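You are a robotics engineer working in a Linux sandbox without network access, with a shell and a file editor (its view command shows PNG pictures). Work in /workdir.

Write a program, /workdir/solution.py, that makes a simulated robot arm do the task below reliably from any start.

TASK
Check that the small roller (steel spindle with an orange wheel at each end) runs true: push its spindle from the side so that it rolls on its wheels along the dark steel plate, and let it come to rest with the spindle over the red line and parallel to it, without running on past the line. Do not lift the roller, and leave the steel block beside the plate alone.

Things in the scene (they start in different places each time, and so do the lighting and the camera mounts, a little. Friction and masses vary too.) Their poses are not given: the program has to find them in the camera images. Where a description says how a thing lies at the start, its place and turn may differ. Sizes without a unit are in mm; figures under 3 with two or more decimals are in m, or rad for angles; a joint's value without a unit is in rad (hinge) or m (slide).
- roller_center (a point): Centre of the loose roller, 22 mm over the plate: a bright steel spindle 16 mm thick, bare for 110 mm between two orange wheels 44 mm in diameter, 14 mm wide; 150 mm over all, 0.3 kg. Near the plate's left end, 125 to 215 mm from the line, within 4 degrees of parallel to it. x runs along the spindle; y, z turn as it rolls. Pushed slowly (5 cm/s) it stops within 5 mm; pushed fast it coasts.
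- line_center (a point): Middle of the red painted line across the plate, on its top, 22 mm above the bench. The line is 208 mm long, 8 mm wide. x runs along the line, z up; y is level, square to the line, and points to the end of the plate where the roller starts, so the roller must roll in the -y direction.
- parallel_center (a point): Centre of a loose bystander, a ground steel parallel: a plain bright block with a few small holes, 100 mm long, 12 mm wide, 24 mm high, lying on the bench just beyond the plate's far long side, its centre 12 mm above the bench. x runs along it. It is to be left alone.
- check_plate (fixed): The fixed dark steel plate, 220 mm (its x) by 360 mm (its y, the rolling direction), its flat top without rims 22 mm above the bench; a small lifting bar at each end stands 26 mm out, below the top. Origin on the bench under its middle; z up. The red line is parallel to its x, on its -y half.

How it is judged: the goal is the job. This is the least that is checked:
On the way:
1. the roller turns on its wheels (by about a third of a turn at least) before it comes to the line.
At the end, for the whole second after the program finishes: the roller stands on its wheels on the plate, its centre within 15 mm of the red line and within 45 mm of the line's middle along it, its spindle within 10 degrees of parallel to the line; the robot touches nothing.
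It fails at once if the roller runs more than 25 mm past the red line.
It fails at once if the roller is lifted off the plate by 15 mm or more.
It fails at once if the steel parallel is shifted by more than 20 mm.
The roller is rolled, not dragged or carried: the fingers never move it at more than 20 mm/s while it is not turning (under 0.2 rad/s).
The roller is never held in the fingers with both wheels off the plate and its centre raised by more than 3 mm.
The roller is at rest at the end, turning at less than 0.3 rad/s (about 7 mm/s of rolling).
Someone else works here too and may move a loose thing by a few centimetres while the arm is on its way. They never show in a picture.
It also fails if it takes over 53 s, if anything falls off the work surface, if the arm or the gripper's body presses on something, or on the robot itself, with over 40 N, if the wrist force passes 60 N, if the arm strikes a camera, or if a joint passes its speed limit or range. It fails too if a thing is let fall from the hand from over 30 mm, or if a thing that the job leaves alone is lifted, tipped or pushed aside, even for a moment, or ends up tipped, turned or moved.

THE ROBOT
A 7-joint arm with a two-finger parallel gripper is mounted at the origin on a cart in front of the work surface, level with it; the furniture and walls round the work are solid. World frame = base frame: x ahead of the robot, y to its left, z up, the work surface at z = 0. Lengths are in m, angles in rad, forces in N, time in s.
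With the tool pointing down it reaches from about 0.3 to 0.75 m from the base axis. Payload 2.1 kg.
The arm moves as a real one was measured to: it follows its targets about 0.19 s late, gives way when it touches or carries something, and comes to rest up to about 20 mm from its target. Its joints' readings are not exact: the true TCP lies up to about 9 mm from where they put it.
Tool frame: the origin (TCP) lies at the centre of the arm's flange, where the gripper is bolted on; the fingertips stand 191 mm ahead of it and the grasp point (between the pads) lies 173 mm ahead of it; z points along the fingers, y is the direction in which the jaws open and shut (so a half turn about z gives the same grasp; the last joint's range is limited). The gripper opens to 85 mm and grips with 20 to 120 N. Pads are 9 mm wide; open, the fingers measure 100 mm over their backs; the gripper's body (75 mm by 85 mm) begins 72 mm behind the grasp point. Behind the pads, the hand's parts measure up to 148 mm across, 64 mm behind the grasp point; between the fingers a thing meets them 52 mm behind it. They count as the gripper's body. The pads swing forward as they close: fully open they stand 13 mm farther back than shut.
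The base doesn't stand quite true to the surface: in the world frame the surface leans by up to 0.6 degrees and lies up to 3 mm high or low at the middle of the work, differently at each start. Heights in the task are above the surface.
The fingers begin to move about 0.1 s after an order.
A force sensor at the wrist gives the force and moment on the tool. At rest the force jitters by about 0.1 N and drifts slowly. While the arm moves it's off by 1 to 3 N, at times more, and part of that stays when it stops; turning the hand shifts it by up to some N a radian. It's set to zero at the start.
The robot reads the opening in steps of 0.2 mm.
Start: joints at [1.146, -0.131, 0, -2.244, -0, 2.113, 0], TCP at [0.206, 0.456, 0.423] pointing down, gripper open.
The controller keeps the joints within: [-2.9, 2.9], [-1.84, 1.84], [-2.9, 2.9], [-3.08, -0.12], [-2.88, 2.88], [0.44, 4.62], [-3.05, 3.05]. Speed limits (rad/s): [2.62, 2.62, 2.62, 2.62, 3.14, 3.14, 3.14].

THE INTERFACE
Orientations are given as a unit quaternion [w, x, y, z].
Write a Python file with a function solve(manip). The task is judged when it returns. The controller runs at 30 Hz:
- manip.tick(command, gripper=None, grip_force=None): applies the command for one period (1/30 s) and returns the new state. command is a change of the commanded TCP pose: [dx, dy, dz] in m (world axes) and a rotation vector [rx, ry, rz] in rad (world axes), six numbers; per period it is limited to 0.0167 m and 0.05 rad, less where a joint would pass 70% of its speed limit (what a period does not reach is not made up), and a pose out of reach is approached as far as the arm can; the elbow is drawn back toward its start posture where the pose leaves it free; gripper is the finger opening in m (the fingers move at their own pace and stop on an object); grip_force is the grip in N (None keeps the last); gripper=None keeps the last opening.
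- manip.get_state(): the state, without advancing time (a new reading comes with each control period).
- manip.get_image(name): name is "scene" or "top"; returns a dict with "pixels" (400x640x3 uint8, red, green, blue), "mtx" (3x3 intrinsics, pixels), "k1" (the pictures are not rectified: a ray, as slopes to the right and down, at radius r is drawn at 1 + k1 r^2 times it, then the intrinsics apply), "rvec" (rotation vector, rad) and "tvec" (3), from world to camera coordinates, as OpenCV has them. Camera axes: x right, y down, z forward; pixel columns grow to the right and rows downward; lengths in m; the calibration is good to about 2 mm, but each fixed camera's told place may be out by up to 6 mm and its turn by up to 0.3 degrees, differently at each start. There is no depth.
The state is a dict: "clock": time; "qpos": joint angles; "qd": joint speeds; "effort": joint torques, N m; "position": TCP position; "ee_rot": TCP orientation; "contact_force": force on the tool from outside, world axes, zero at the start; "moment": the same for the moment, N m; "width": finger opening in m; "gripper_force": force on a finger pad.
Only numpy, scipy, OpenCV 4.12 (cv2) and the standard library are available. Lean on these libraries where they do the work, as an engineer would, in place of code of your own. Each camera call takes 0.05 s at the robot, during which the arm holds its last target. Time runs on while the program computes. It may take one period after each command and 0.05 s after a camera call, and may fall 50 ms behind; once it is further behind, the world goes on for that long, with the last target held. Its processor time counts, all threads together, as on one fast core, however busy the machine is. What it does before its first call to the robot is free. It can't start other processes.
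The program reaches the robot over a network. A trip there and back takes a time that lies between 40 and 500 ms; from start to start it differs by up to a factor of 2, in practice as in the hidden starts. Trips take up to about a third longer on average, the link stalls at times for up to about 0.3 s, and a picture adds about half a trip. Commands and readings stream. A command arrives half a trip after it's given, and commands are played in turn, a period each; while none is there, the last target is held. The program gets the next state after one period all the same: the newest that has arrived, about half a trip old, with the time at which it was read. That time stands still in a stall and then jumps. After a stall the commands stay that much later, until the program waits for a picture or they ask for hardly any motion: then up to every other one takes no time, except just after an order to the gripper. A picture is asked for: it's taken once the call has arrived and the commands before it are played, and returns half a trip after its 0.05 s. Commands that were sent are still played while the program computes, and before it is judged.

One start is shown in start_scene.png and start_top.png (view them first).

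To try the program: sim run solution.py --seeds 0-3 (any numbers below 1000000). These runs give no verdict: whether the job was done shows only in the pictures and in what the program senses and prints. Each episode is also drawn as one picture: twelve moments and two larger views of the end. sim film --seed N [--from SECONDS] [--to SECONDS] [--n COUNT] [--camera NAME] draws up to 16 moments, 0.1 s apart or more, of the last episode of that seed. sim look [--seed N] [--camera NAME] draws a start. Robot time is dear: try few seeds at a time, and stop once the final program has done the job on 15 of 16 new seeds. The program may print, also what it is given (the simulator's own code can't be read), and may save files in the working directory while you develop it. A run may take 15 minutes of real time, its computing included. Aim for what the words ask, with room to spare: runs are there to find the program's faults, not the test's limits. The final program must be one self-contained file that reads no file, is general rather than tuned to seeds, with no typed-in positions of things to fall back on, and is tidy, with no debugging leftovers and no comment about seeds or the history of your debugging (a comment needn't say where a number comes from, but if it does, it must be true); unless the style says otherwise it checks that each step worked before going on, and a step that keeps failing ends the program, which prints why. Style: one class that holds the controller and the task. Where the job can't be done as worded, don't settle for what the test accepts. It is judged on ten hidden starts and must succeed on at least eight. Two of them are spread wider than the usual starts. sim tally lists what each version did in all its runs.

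View /workdir/start_scene.png

View /workdir/start_top.png

```bash
cd /workdir; ls -la; sim --help; sim run --help; nproc; python3 -c "import cv2,scipy,numpy;print(cv2.__version__,scipy.__version__,numpy.__version__)"
```

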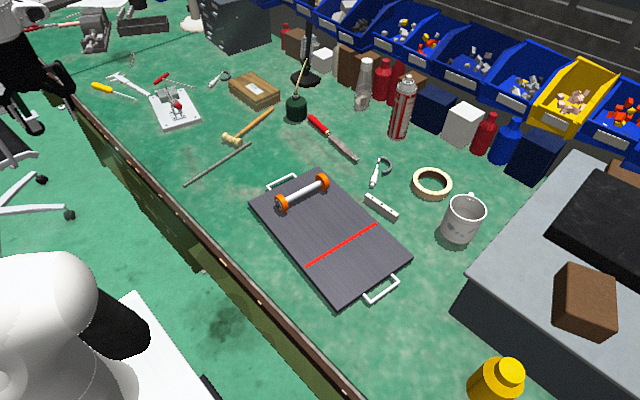

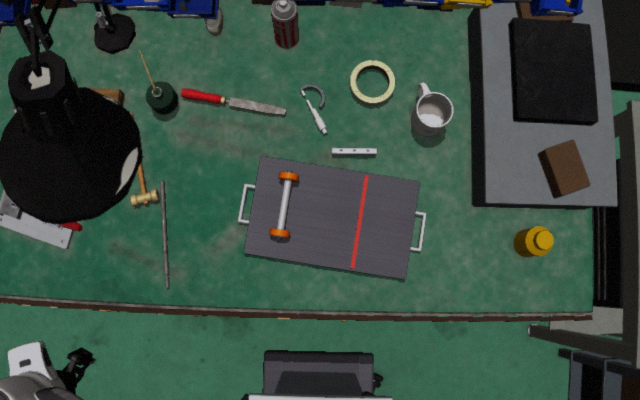

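```text
total 896
drwxr-xr-x  3 agent agent   4096 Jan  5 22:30 .
drwxr-xr-x 23 root  root    4096 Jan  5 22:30 ..
drwxr-xr-x  2 agent agent   4096 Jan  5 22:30 pics
-rw-r--r--  1 agent agent 497570 Jan  1  1970 start_scene.png
-rw-r--r--  1 agent agent 404413 Jan  1  1970 start_top.png
usage: sim [-h] {run,look,film,tally} ...

positional arguments:
  {run,look,film,tally}

options:
  -h, --help            show this help message and exit
usage: sim run [-h] [--seeds SEEDS] [--film] program

positional arguments:
  program

options:
  -h, --help     show this help message and exit
  --seeds SEEDS
  --film
4
4.12.0 1.16.1 2.3.5
```

```bash
cd /workdir; mkdir -p dev; cat > probe.py <<'E'
import pickle, numpy as np, os
def solve(manip):
    s=manip.get_state(); print(s)
    d={'s':s}
    for n in ('top','scene'):
        d[n]=[manip.get_image(n) for i in range(2)]
        print(n,{k:v for k,v in d[n][0].items() if k!='pixels'}, manip.get_state()['clock'])
    pickle.dump(d,open('dev/start_%06d.pkl'%(abs(d['top'][0]['tvec'][0])*1e7%1e6),'wb'))
E
sim run probe.py --seeds 0-3; ls dev pics; sim look --help; sim film --help
```

```text
seed 0: ran (2.32 s)
  peaks (forces smoothed over 0.04 s; joint_speed as a share of its limit): {'wrist_N': 0.03, 'joint_speed': 0.0}
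  printed:
    {'clock': 0.0, 'qpos': array([ 1.14596935e+00, -1.28392659e-01,  5.84327379e-05, -2.24485419e+00,
           -1.47948272e-07,  2.11258933e+00,  5.74720267e-05]), 'qd': array([-0.00094149, -0.00020247, -0.00049235,  0.00015373,  0.00061598,
            0.00160049,  0.00035428]), 'effort': array([-7.06780952e-02, -2.70538159e+01, -1.91534938e-01,  2.34663599e+01,
            6.79821777e-01,  2.49073363e+00, -1.50954928e-02]), 'position': array([0.20605373, 0.45556537, 0.42082496]), 'ee_rot': array([ 0.00105293,  0.84028488,  0.54214165, -0.00162476]), 'contact_force': array([0., 0., 0.]), 'moment': array([-0.00192328, -0.00124405, -0.00289292]), 'gripper_force': 0.0, 'width': 0.085466}
    top {'mtx': array([[626.35281552,   0.        , 315.38097871],
           [  0.        , 626.35281552, 196.78836887],
           [  0.        ,   0.        ,   1.        ]]), 'k1': -0.23487504860301303, 'rvec': array([ 2.156719  , -2.1515098 ,  0.13277472]), 'tvec': array([0.02887478, 0.58849948, 1.30126762])} 0.4417
    scene {'mtx': array([[372.00943079,   0.        , 316.78399211],
           [  0.        , 372.00943079, 202.80841441],
           [  0.        ,   0.        ,   1.        ]]), 'k1': -0.0007634722661556488, 'rvec': array([ 2.24063102, -0.99055731,  0.33761251]), 'tvec': array([-0.37777651,  0.35327089,  0.62299972])} 0.9417
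seed 1: ran (2.38 s)
  peaks (forces smoothed over 0.04 s; joint_speed as a share of its limit): {'wrist_N': 0.03, 'joint_speed': 0.0}
  printed:
    {'clock': 0.0, 'qpos': array([ 1.14600645e+00, -1.28327615e-01,  5.54879813e-06, -2.24487189e+00,
            1.04342130e-05,  2.11268266e+00, -1.55582678e-05]), 'qd': array([-0.00070427, -0.00026136,  0.00085302,  0.00117231,  0.00058235,
            0.0005274 ,  0.00043008]), 'effort': array([-2.04620332e-01, -2.68136509e+01, -3.40887250e-01,  2.35446680e+01,
            6.85558565e-01,  2.51215721e+00, -1.55417552e-02]), 'position': array([0.20606558, 0.45557269, 0.4207925 ]), 'ee_rot': array([ 0.00104334,  0.84027073,  0.5421636 , -0.00162465]), 'contact_force': array([0., 0., 0.]), 'moment': array([ 0.00285476, -0.00653157,  0.00193243]), 'gripper_force': 0.0, 'width': 0.085466}
    top {'mtx': array([[626.35281552,   0.        , 315.38097871],
           [  0.        , 626.35281552, 196.78836887],
           [  0.        ,   0.        ,   1.        ]]), 'k1': -0.23487504860301303, 'rvec': array([ 2.15542822, -2.19661476,  0.10939778]), 'tvec': array([0.02367457, 0.55536374, 1.31292098])} 0.475
    scene {'mtx': array([[372.00943079,   0.        , 316.78399211],
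           [  0.        , 372.00943079, 202.80841441],
           [  0.        ,   0.        ,   1.        ]]), 'k1': -0.0007634722661556488, 'rvec': array([ 2.24730944, -0.97618419,  0.35881257]), 'tvec': array([-0.38871294,  0.3761228 ,  0.60098714])} 1.0167
seed 2: ran (2.38 s)
  peaks (forces smoothed over 0.04 s; joint_speed as a share of its limit): {'wrist_N': 0.03, 'joint_speed': 0.0}
  printed:
    {'clock': 0.0, 'qpos': array([ 1.14605646e+00, -1.28364073e-01,  3.08344658e-05, -2.24486193e+00,
           -3.00573998e-05,  2.11271814e+00,  9.21225568e-06]), 'qd': array([ 0.00040402,  0.00033985,  0.00085611, -0.00038055,  0.00058867,
            0.00034165,  0.00041126]), 'effort': array([-3.77649975e-02, -2.71071716e+01, -1.59399223e-01,  2.34493429e+01,
            6.80934202e-01,  2.48655094e+00, -2.04357019e-02]), 'position': array([0.20603404, 0.4555902 , 0.4208184 ]), 'ee_rot': array([ 0.00103714,  0.84025148,  0.54219358, -0.00157991]), 'contact_force': array([0., 0., 0.]), 'moment': array([ 0.00071896,  0.00375087, -0.00204287]), 'gripper_force': 0.0, 'width': 0.085466}
    top {'mtx': array([[626.35281552,   0.        , 315.38097871],
           [  0.        , 626.35281552, 196.78836887],
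           [  0.        ,   0.        ,   1.        ]]), 'k1': -0.23487504860301303, 'rvec': array([ 2.11884673, -2.18356609,  0.1221547 ]), 'tvec': array([0.03521571, 0.57148269, 1.32485569])} 0.5
    scene {'mtx': array([[372.00943079,   0.        , 316.78399211],
           [  0.        , 372.00943079, 202.80841441],
           [  0.        ,   0.        ,   1.        ]]), 'k1': -0.0007634722661556488, 'rvec': array([ 2.25448597, -0.9675138 ,  0.36189181]), 'tvec': array([-0.39025305,  0.34268384,  0.62487004])} 1.0083
seed 3: ran (2.66 s)
  peaks (forces smoothed over 0.04 s; joint_speed as a share of its limit): {'wrist_N': 0.06, 'joint_speed': 0.0}
  printed:
    {'clock': 0.0, 'qpos': array([ 1.14602661e+00, -1.28368644e-01, -1.68669373e-05, -2.24486417e+00,
            6.00260045e-05,  2.11266845e+00,  2.08707307e-05]), 'qd': array([-5.39510359e-05,  7.19424929e-04,  9.11914114e-05,  9.22568528e-05,
            4.12402030e-04, -6.88061253e-04, -2.29982597e-04]), 'effort': array([ 2.08357394e-01, -2.70957958e+01,  1.12981879e-01,  2.34469152e+01,
            6.85564780e-01,  2.48967408e+00, -1.43749828e-02]), 'position': array([0.2060633 , 0.45557009, 0.42081531]), 'ee_rot': array([ 0.00101497,  0.84028815,  0.54213666, -0.0016224 ]), 'contact_force': array([0., 0., 0.]), 'moment': array([-0.00189997, -0.0026413 , -0.00403901]), 'gripper_force': 0.0, 'width': 0.085466}
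    top {'mtx': array([[626.35281552,   0.        , 315.38097871],
           [  0.        , 626.35281552, 196.78836887],
           [  0.        ,   0.        ,   1.        ]]), 'k1': -0.23487504860301303, 'rvec': array([ 2.14283485, -2.17047028,  0.12260944]), 'tvec': array([0.02474196, 0.56797518, 1.31936282])} 0.575
    scene {'mtx': array([[372.00943079,   0.        , 316.78399211],
           [  0.        , 372.00943079, 202.80841441],
           [  0.        ,   0.        ,   1.        ]]), 'k1': -0.0007634722661556488, 'rvec': array([ 2.27040775, -0.89717628,  0.3769117 ]), 'tvec': array([-0.39345121,  0.34094642,  0.61677131])} 1.25
4 run
dev:
start_236745.pkl
start_247419.pkl
start_288747.pkl
start_352157.pkl

pics:
usage: sim look [-h] [--seed SEED] [--camera CAMERA]

options:
  -h, --help       show this help message and exit
  --seed SEED
  --camera CAMERA
usage: sim film [-h] [--seed SEED] [--from START] [--to STOP] [--n N]
                [--camera CAMERA]

options:
  -h, --help       show this help message and exit
  --seed SEED
  --from START
  --to STOP
  --n N
  --camera CAMERA
```

```bash
cd /workdir; cat > dev/v.py <<'E'
import pickle,glob,cv2,numpy as np
rows=[];z=[]
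for f in sorted(glob.glob('dev/start_*.pkl')):
    d=pickle.load(open(f,'rb'))
    rows.append(np.hstack([d['top'][0]['pixels'],d['scene'][0]['pixels']]))
    z.append(np.hstack([cv2.resize(d['top'][0]['pixels'][120:310,200:470],None,fx=3,fy=3,interpolation=cv2.INTER_CUBIC),cv2.resize(d['scene'][0]['pixels'][140:330,200:470],None,fx=3,fy=3,interpolation=cv2.INTER_CUBIC)]))
    for n in ('top','scene'):
        c=d[n][0];R=cv2.Rodrigues(c['rvec'])[0];print(n,-R.T@c['tvec'])
cv2.imwrite('dev/a.png',np.vstack(rows)[...,::-1]);cv2.imwrite('dev/b.png',np.vstack(z[:3])[...,::-1])
E
python3 dev/v.py
```

View /workdir/dev/a.png

View /workdir/dev/b.png

```text
top [0.42985718 0.02274424 1.35921167]
scene [ 0.18553289 -0.36710279  0.69610685]
top [0.40643144 0.01007678 1.3779108 ]
scene [ 0.16156433 -0.37650311  0.69541178]
top [0.41906762 0.02509149 1.3653628 ]
scene [ 0.16373085 -0.38971787  0.6906202 ]
top [0.40243987 0.00485579 1.38603528]
scene [ 0.15771955 -0.39100035  0.69457576]
```

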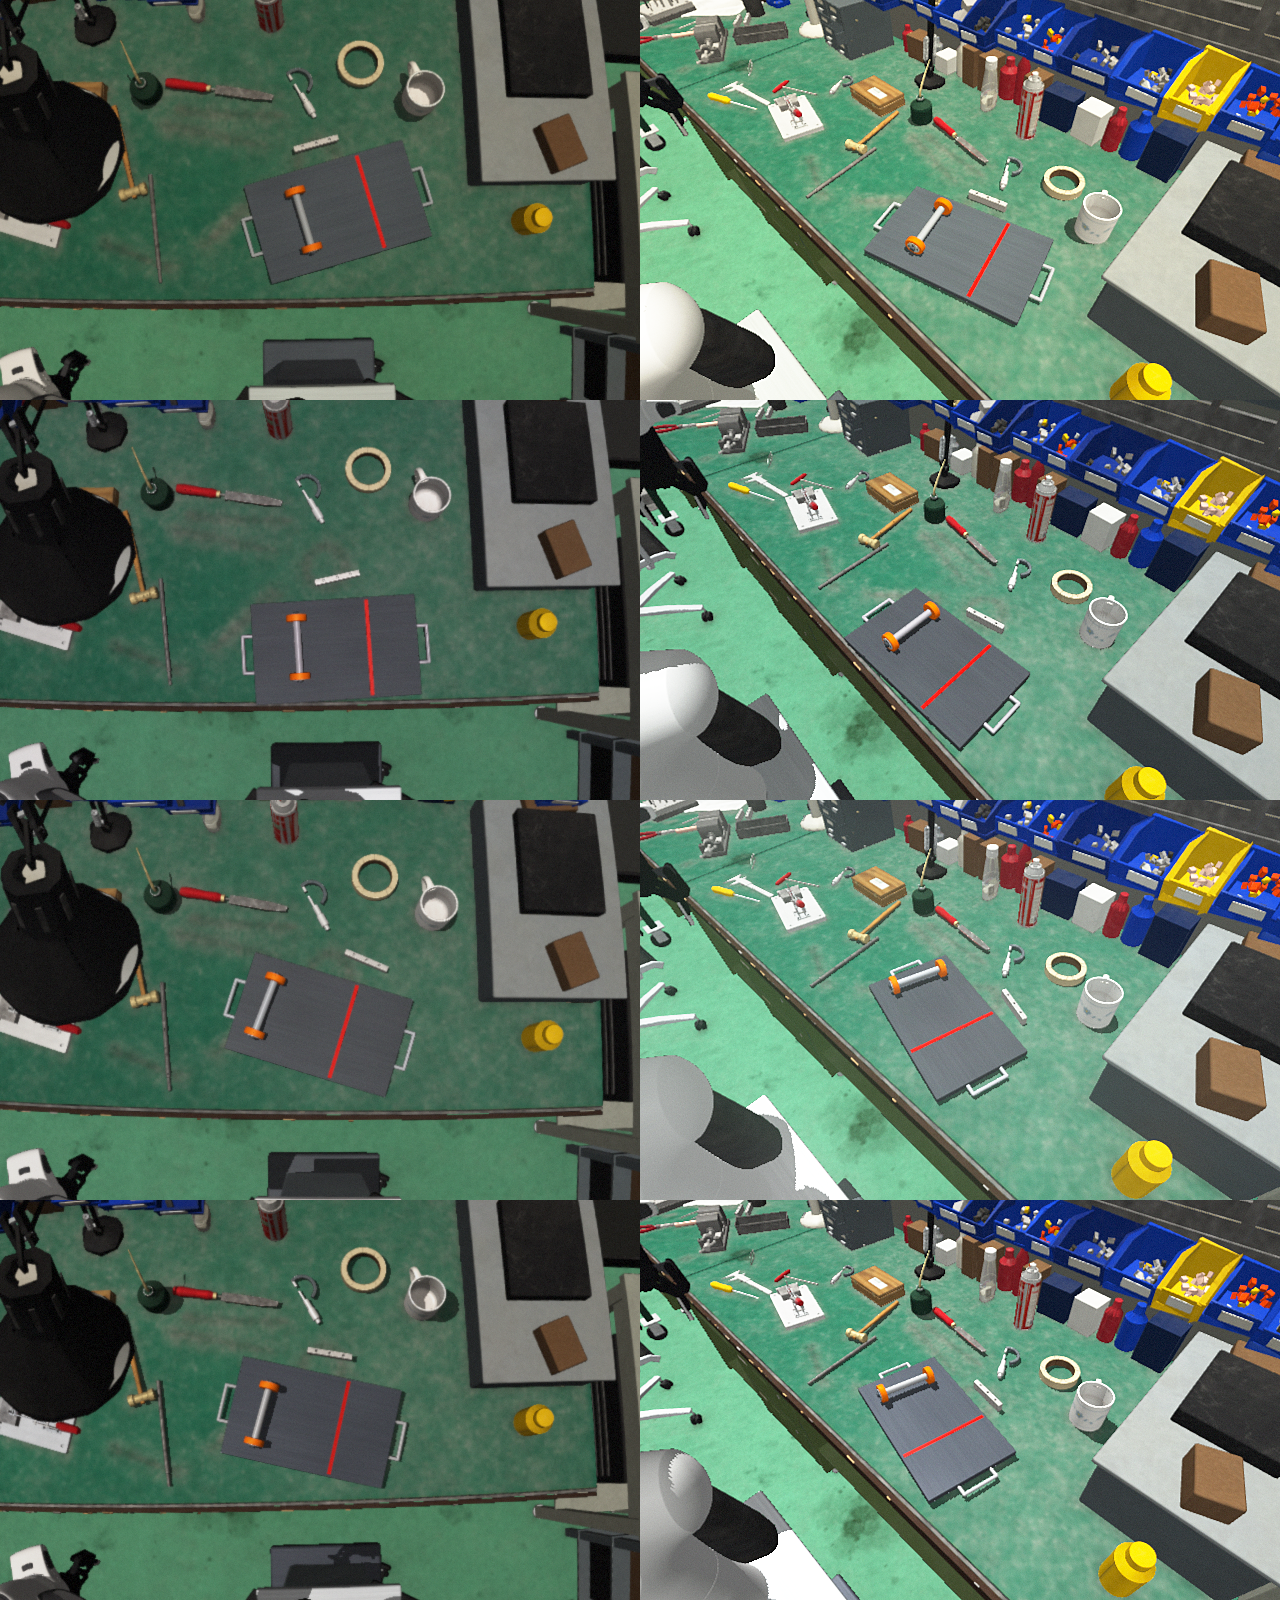

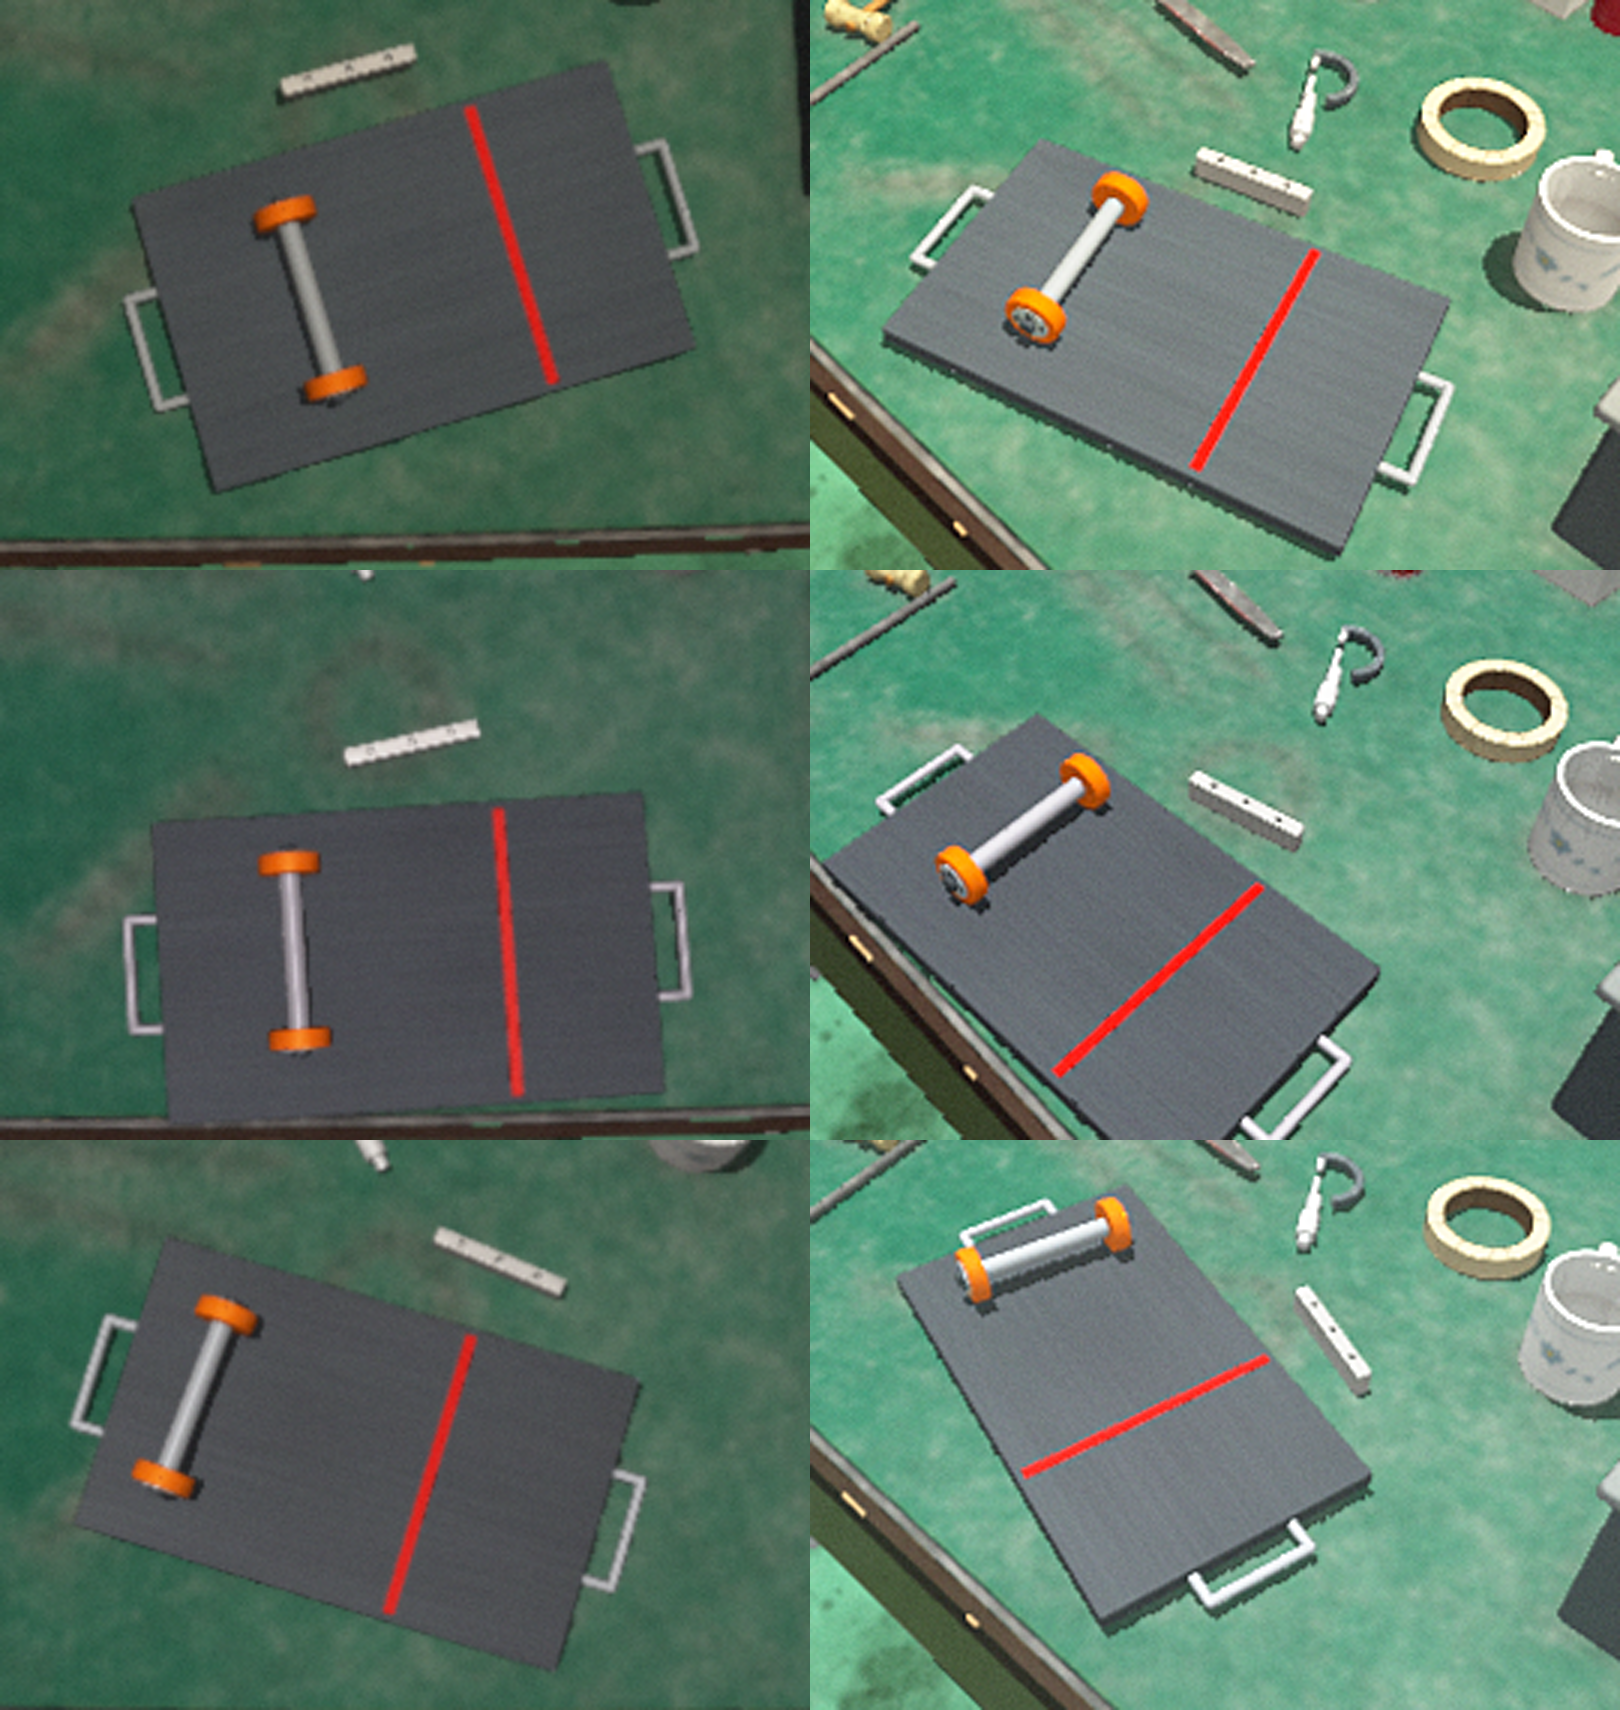

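```bash
cd /workdir; cat > solution.py <<'E'
"""Roll the roller along the plate until its spindle rests over the red line.

The hand points down with its jaws a little apart along the spindle, and pushes
the spindle with the edges of both fingers. The plate's height is found by touch.
The roller is measured against the line within each picture, so that most of the
cameras' mounting errors cancel, and is brought up in ever shorter pushes.
"""
from collections import deque

import cv2
import numpy as np
from scipy.spatial.transform import Rotation

cv2.setNumThreads(1)

DT = 1 / 30
CAMERAS = ("top", "scene")
UP = np.array([0.0, 0.0, 1.0])

# Sizes of the things and of the hand (m).
PLATE_TOP = 0.022
PLATE_WIDTH = 0.220
PLATE_LENGTH = 0.360
LINE_LENGTH = 0.208
WHEEL_RADIUS = 0.022
WHEEL_WIDTH = 0.014
WHEEL_SPACING = 0.124
SPINDLE_RADIUS = 0.008
FINGER_LENGTH = 0.191
PAD_WIDTH = 0.009
CONTACT_GAP = SPINDLE_RADIUS + PAD_WIDTH / 2

# The plan. Heights are those of the fingertips over the plate.
OPENING = 0.036
TRAVEL_HEIGHT = 0.075
PUSH_HEIGHT = 0.010
STAND_OFF = 0.042
TOLERANCE = 0.0025
TOUCH_FORCE = 4.0
BUMP_FORCE = 12.0
TRAVEL_SPEED = 0.22
NEAR_SPEED = 0.07
ROLL_SPEED = 0.03
CREEP_SPEED = 0.012
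LAST_PUSH_TIME = 45.0


class StepFailed(Exception):
    """A step of the job did not work; the message says why."""


class RollerCheck:
    """Controller and task. 'Line frame': x along the line, y toward the roller, z over the plate."""

    def __init__(self, manip):
        self.manip = manip
        self.state = manip.get_state()
        self.sent_position = np.array(self.state["position"])
        self.sent_turn = self.turn
        self.goal_tip, self.goal_turn = self.tip, self.turn
        self.tip_trim, self.turn_trim = np.zeros(3), np.zeros(3)
        self.past_goals = deque([(self.goal_tip, self.goal_turn)], maxlen=11)
        self.seen_lines = {}
        self.origin = self.axes = None

    # ---------------------------------------------------------------- the arm

    @property
    def turn(self):
        return Rotation.from_quat(self.state["ee_rot"], scalar_first=True)

    @property
    def tip(self):
        return self.state["position"] + self.turn.apply(FINGER_LENGTH * UP)

    def to_world(self, point):
        return self.origin + self.axes @ point

    def to_line(self, point):
        return self.axes.T @ (point - self.origin)

    def tick(self, gain=1.2):
        """Send the goal for one period, trimmed by the integral of the error against the goal now due."""
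        due_tip, due_turn = self.past_goals[0]
        self.past_goals.append((self.goal_tip, self.goal_turn))
        self.tip_trim = np.clip(self.tip_trim + gain * DT * (due_tip - self.tip), -0.04, 0.04)
        turn_error = (due_turn * self.turn.inv()).as_rotvec()
        self.turn_trim = np.clip(self.turn_trim + 0.5 * gain * DT * turn_error, -0.1, 0.1)
        turn = Rotation.from_rotvec(self.turn_trim) * self.goal_turn
        position = self.goal_tip + self.tip_trim - turn.apply(FINGER_LENGTH * UP)
        command = np.r_[position - self.sent_position, (turn * self.sent_turn.inv()).as_rotvec()]
        self.sent_position, self.sent_turn = position, turn
        self.state = self.manip.tick(command, gripper=OPENING)

    def move(self, point, speed, turn=None, force_limit=BUMP_FORCE, gain=1.2):
        """Take the fingertips straight to a point of the line frame. False if a force stopped them."""
        start, start_turn = self.goal_tip, self.goal_turn
        path = self.to_world(point) - start
        swing = np.zeros(3) if turn is None else (turn * start_turn.inv()).as_rotvec()
        periods = max(np.linalg.norm(path) / speed, np.linalg.norm(swing) / 0.6) / DT
        pace = np.convolve(np.ones(int(periods) + 1), np.hanning(8 + int(60 * speed)))
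        free_force = np.array(self.state["contact_force"])
        for share in np.cumsum(pace) / pace.sum():
            self.goal_tip = start + share * path
            self.goal_turn = Rotation.from_rotvec(share * swing) * start_turn
            self.tick(gain)
            if np.linalg.norm(self.state["contact_force"] - free_force) > force_limit:
                return False
        return True

    def hold(self, seconds, gain=1.2):
        for _ in range(round(seconds / DT)):
            self.tick(gain)

    # ------------------------------------------------------------ the cameras

    @staticmethod
    def lens(image):
        return image["mtx"], np.array([image["k1"], 0.0, 0.0, 0.0])

    def on_plane(self, image, pixels, height):
        """World x, y where the rays of these pixels meet a level plane."""
        slopes = cv2.undistortPoints(np.asarray(pixels, float).reshape(-1, 1, 2), *self.lens(image))
        rotation = cv2.Rodrigues(image["rvec"])[0]
        eye = -rotation.T @ image["tvec"]
        rays = np.c_[slopes[:, 0], np.ones(len(slopes))] @ rotation
        return (eye + rays * (height - eye[2]) / rays[:, 2:])[:, :2]

    @staticmethod
    def patches(image, hues, least_area):
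        """Pixels (column, row) of each strongly coloured patch with a hue in this range of degrees."""
        hue, saturation, value = cv2.split(cv2.cvtColor(image["pixels"], cv2.COLOR_RGB2HSV))
        wanted = ((2 * np.arange(256) - hues[0]) % 360 <= hues[1] - hues[0]).astype(np.uint8)
        mask = cv2.LUT(hue, wanted) & (saturation > 125) & (value > 55)
        _, labels, stats, _ = cv2.connectedComponentsWithStats(mask)
        return [np.argwhere(labels[y:y + h, x:x + w] == label)[:, ::-1] + (x, y)
                for label, (x, y, w, h, area) in enumerate(stats) if label and area >= least_area]

    def see_line(self, image):
        """The red line's middle and direction as this picture has them, or None."""
        found = []
        for pixels in self.patches(image, (-16, 12), 100):
            points = self.on_plane(image, pixels, PLATE_TOP)
            middle, directions, variances = cv2.PCACompute2(points, None)
            length, width = np.sqrt(12 * np.abs(variances.ravel()))
            if abs(length - LINE_LENGTH) < 0.02 and width < 0.016:
                found.append((abs(length - LINE_LENGTH), middle[0], directions[0] * np.sign(directions[0, 0])))
        return min(found, key=lambda line: line[0])[1:] if found else None

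    def wheel_area(self, image, centre, along):
        """Area in pixels of the outline that a wheel standing here would have."""
        angles = np.linspace(0, 2 * np.pi, 24, endpoint=False)
        along = np.r_[along, 0.0]
        rim = WHEEL_RADIUS * (np.outer(np.cos(angles), np.cross(UP, along)) + np.outer(np.sin(angles), UP))
        rim += np.r_[centre, PLATE_TOP + WHEEL_RADIUS]
        rims = np.vstack([rim + side * WHEEL_WIDTH / 2 * along for side in (-1, 1)])
        pixels, _ = cv2.projectPoints(rims, image["rvec"], image["tvec"], *self.lens(image))
        return cv2.contourArea(cv2.convexHull(pixels.astype(np.float32)))

    def see_wheels(self, camera, image):
        """Line-frame x, y of the wheels that show whole in this picture."""
        middle, along = self.seen_lines[camera]
        wheels = []
        for pixels in self.patches(image, (14, 48), 30):
            hull = cv2.convexHull(pixels.astype(np.int32))
            moments = cv2.moments(hull)
            if not moments["m00"]:
                continue
            centroid = np.array([moments["m10"], moments["m01"]]) / moments["m00"]
            centre = self.on_plane(image, centroid, PLATE_TOP + WHEEL_RADIUS)[0]
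            x, y = np.array([along, [-along[1], along[0]]]) @ (centre - middle)
            if abs(x) > PLATE_WIDTH / 2 + 0.01 or not -0.05 < y < PLATE_LENGTH:
                continue
            area = moments["m00"] + cv2.arcLength(hull, True) / 2
            wheels.append((x, y, area / self.wheel_area(image, centre, along)))
        return np.array(sorted(wheels))

    def find_line(self):
        for camera in CAMERAS:
            line = self.see_line(self.manip.get_image(camera))
            if line:
                self.seen_lines[camera] = line
        middle, along = np.mean(list(self.seen_lines.values()), axis=0)
        along = np.r_[along / np.linalg.norm(along), 0.0]
        self.origin = np.r_[middle, PLATE_TOP]
        self.axes = np.column_stack([along, np.cross(UP, along), UP])


def solve(manip):
    RollerCheck(manip).run()
E
cat > dev/t.py <<'E'
import sys;sys.path.insert(0,'.')
import pickle,glob,time,numpy as np
from solution import *
np.set_printoptions(precision=4,suppress=True)
class M:
    def get_state(s):return d['s']
    def get_image(s,n):return d[n][0]
for f in sorted(glob.glob('dev/start_*.pkl')):
    d=pickle.load(open(f,'rb'));r=RollerCheck(M());t=time.time();r.find_line();print(r.seen_lines,time.time()-t)
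    for c in CAMERAS:
        for i in (0,1):
            t=time.time();print(c,r.see_wheels(c,d[c][i]).ravel(),round(time.time()-t,3))
E
python3 dev/t.py
```

```text
{'top': (array([ 0.5448, -0.1042]), array([0.9638, 0.2666])), 'scene': (array([ 0.5435, -0.1137]), array([0.9641, 0.2656]))} 0.00627589225769043
top [-0.0592  0.1492  1.1905  0.0649  0.1494  1.1035] 0.003
top [-0.0593  0.1491  1.1768  0.0649  0.1494  1.1245] 0.002
scene [-0.052   0.1487  1.0254  0.0722  0.149   1.0076] 0.003
scene [-0.0519  0.1487  1.0235  0.0722  0.149   1.01  ] 0.003
{'top': (array([ 0.4586, -0.0971]), array([0.9988, 0.0497])), 'scene': (array([ 0.4509, -0.0935]), array([0.9984, 0.0573]))} 0.0033349990844726562
top [-0.0519  0.1529  1.125   0.0728  0.1531  1.0376] 0.002
top [-0.0519  0.1529  1.1256  0.0727  0.1532  1.02  ] 0.002
scene [-0.0451  0.1512  1.0121  0.0789  0.1521  1.0001] 0.003
scene [-0.0452  0.1514  0.997   0.0789  0.1521  1.0001] 0.003
{'top': (array([ 0.5175, -0.0293]), array([ 0.957 , -0.2902])), 'scene': (array([ 0.5098, -0.0258]), array([ 0.9559, -0.2937]))} 0.003325223922729492
top [-0.0606  0.1795  1.1313  0.0637  0.172   1.098 ] 0.002
top [-0.0605  0.1797  1.1447  0.0636  0.172   1.0865] 0.002
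scene [-0.0555  0.1819  0.9409  0.0692  0.175   1.0032] 0.002
scene [-0.0555  0.1819  0.9409  0.0692  0.1749  1.0066] 0.002
{'top': (array([ 0.5057, -0.03  ]), array([ 0.97  , -0.2433])), 'scene': (array([ 0.492 , -0.0264]), array([ 0.9702, -0.2424]))} 0.002962350845336914
top [-0.0703  0.172   1.1467  0.0544  0.1666  1.0337] 0.002
top [-0.0703  0.172   1.1467  0.0544  0.1662  1.0503] 0.002
scene [-0.0641  0.1721  0.9846  0.06    0.167   0.937 ] 0.003
scene [-0.0638  0.1716  0.949   0.0599  0.1674  0.9568] 0.003
```

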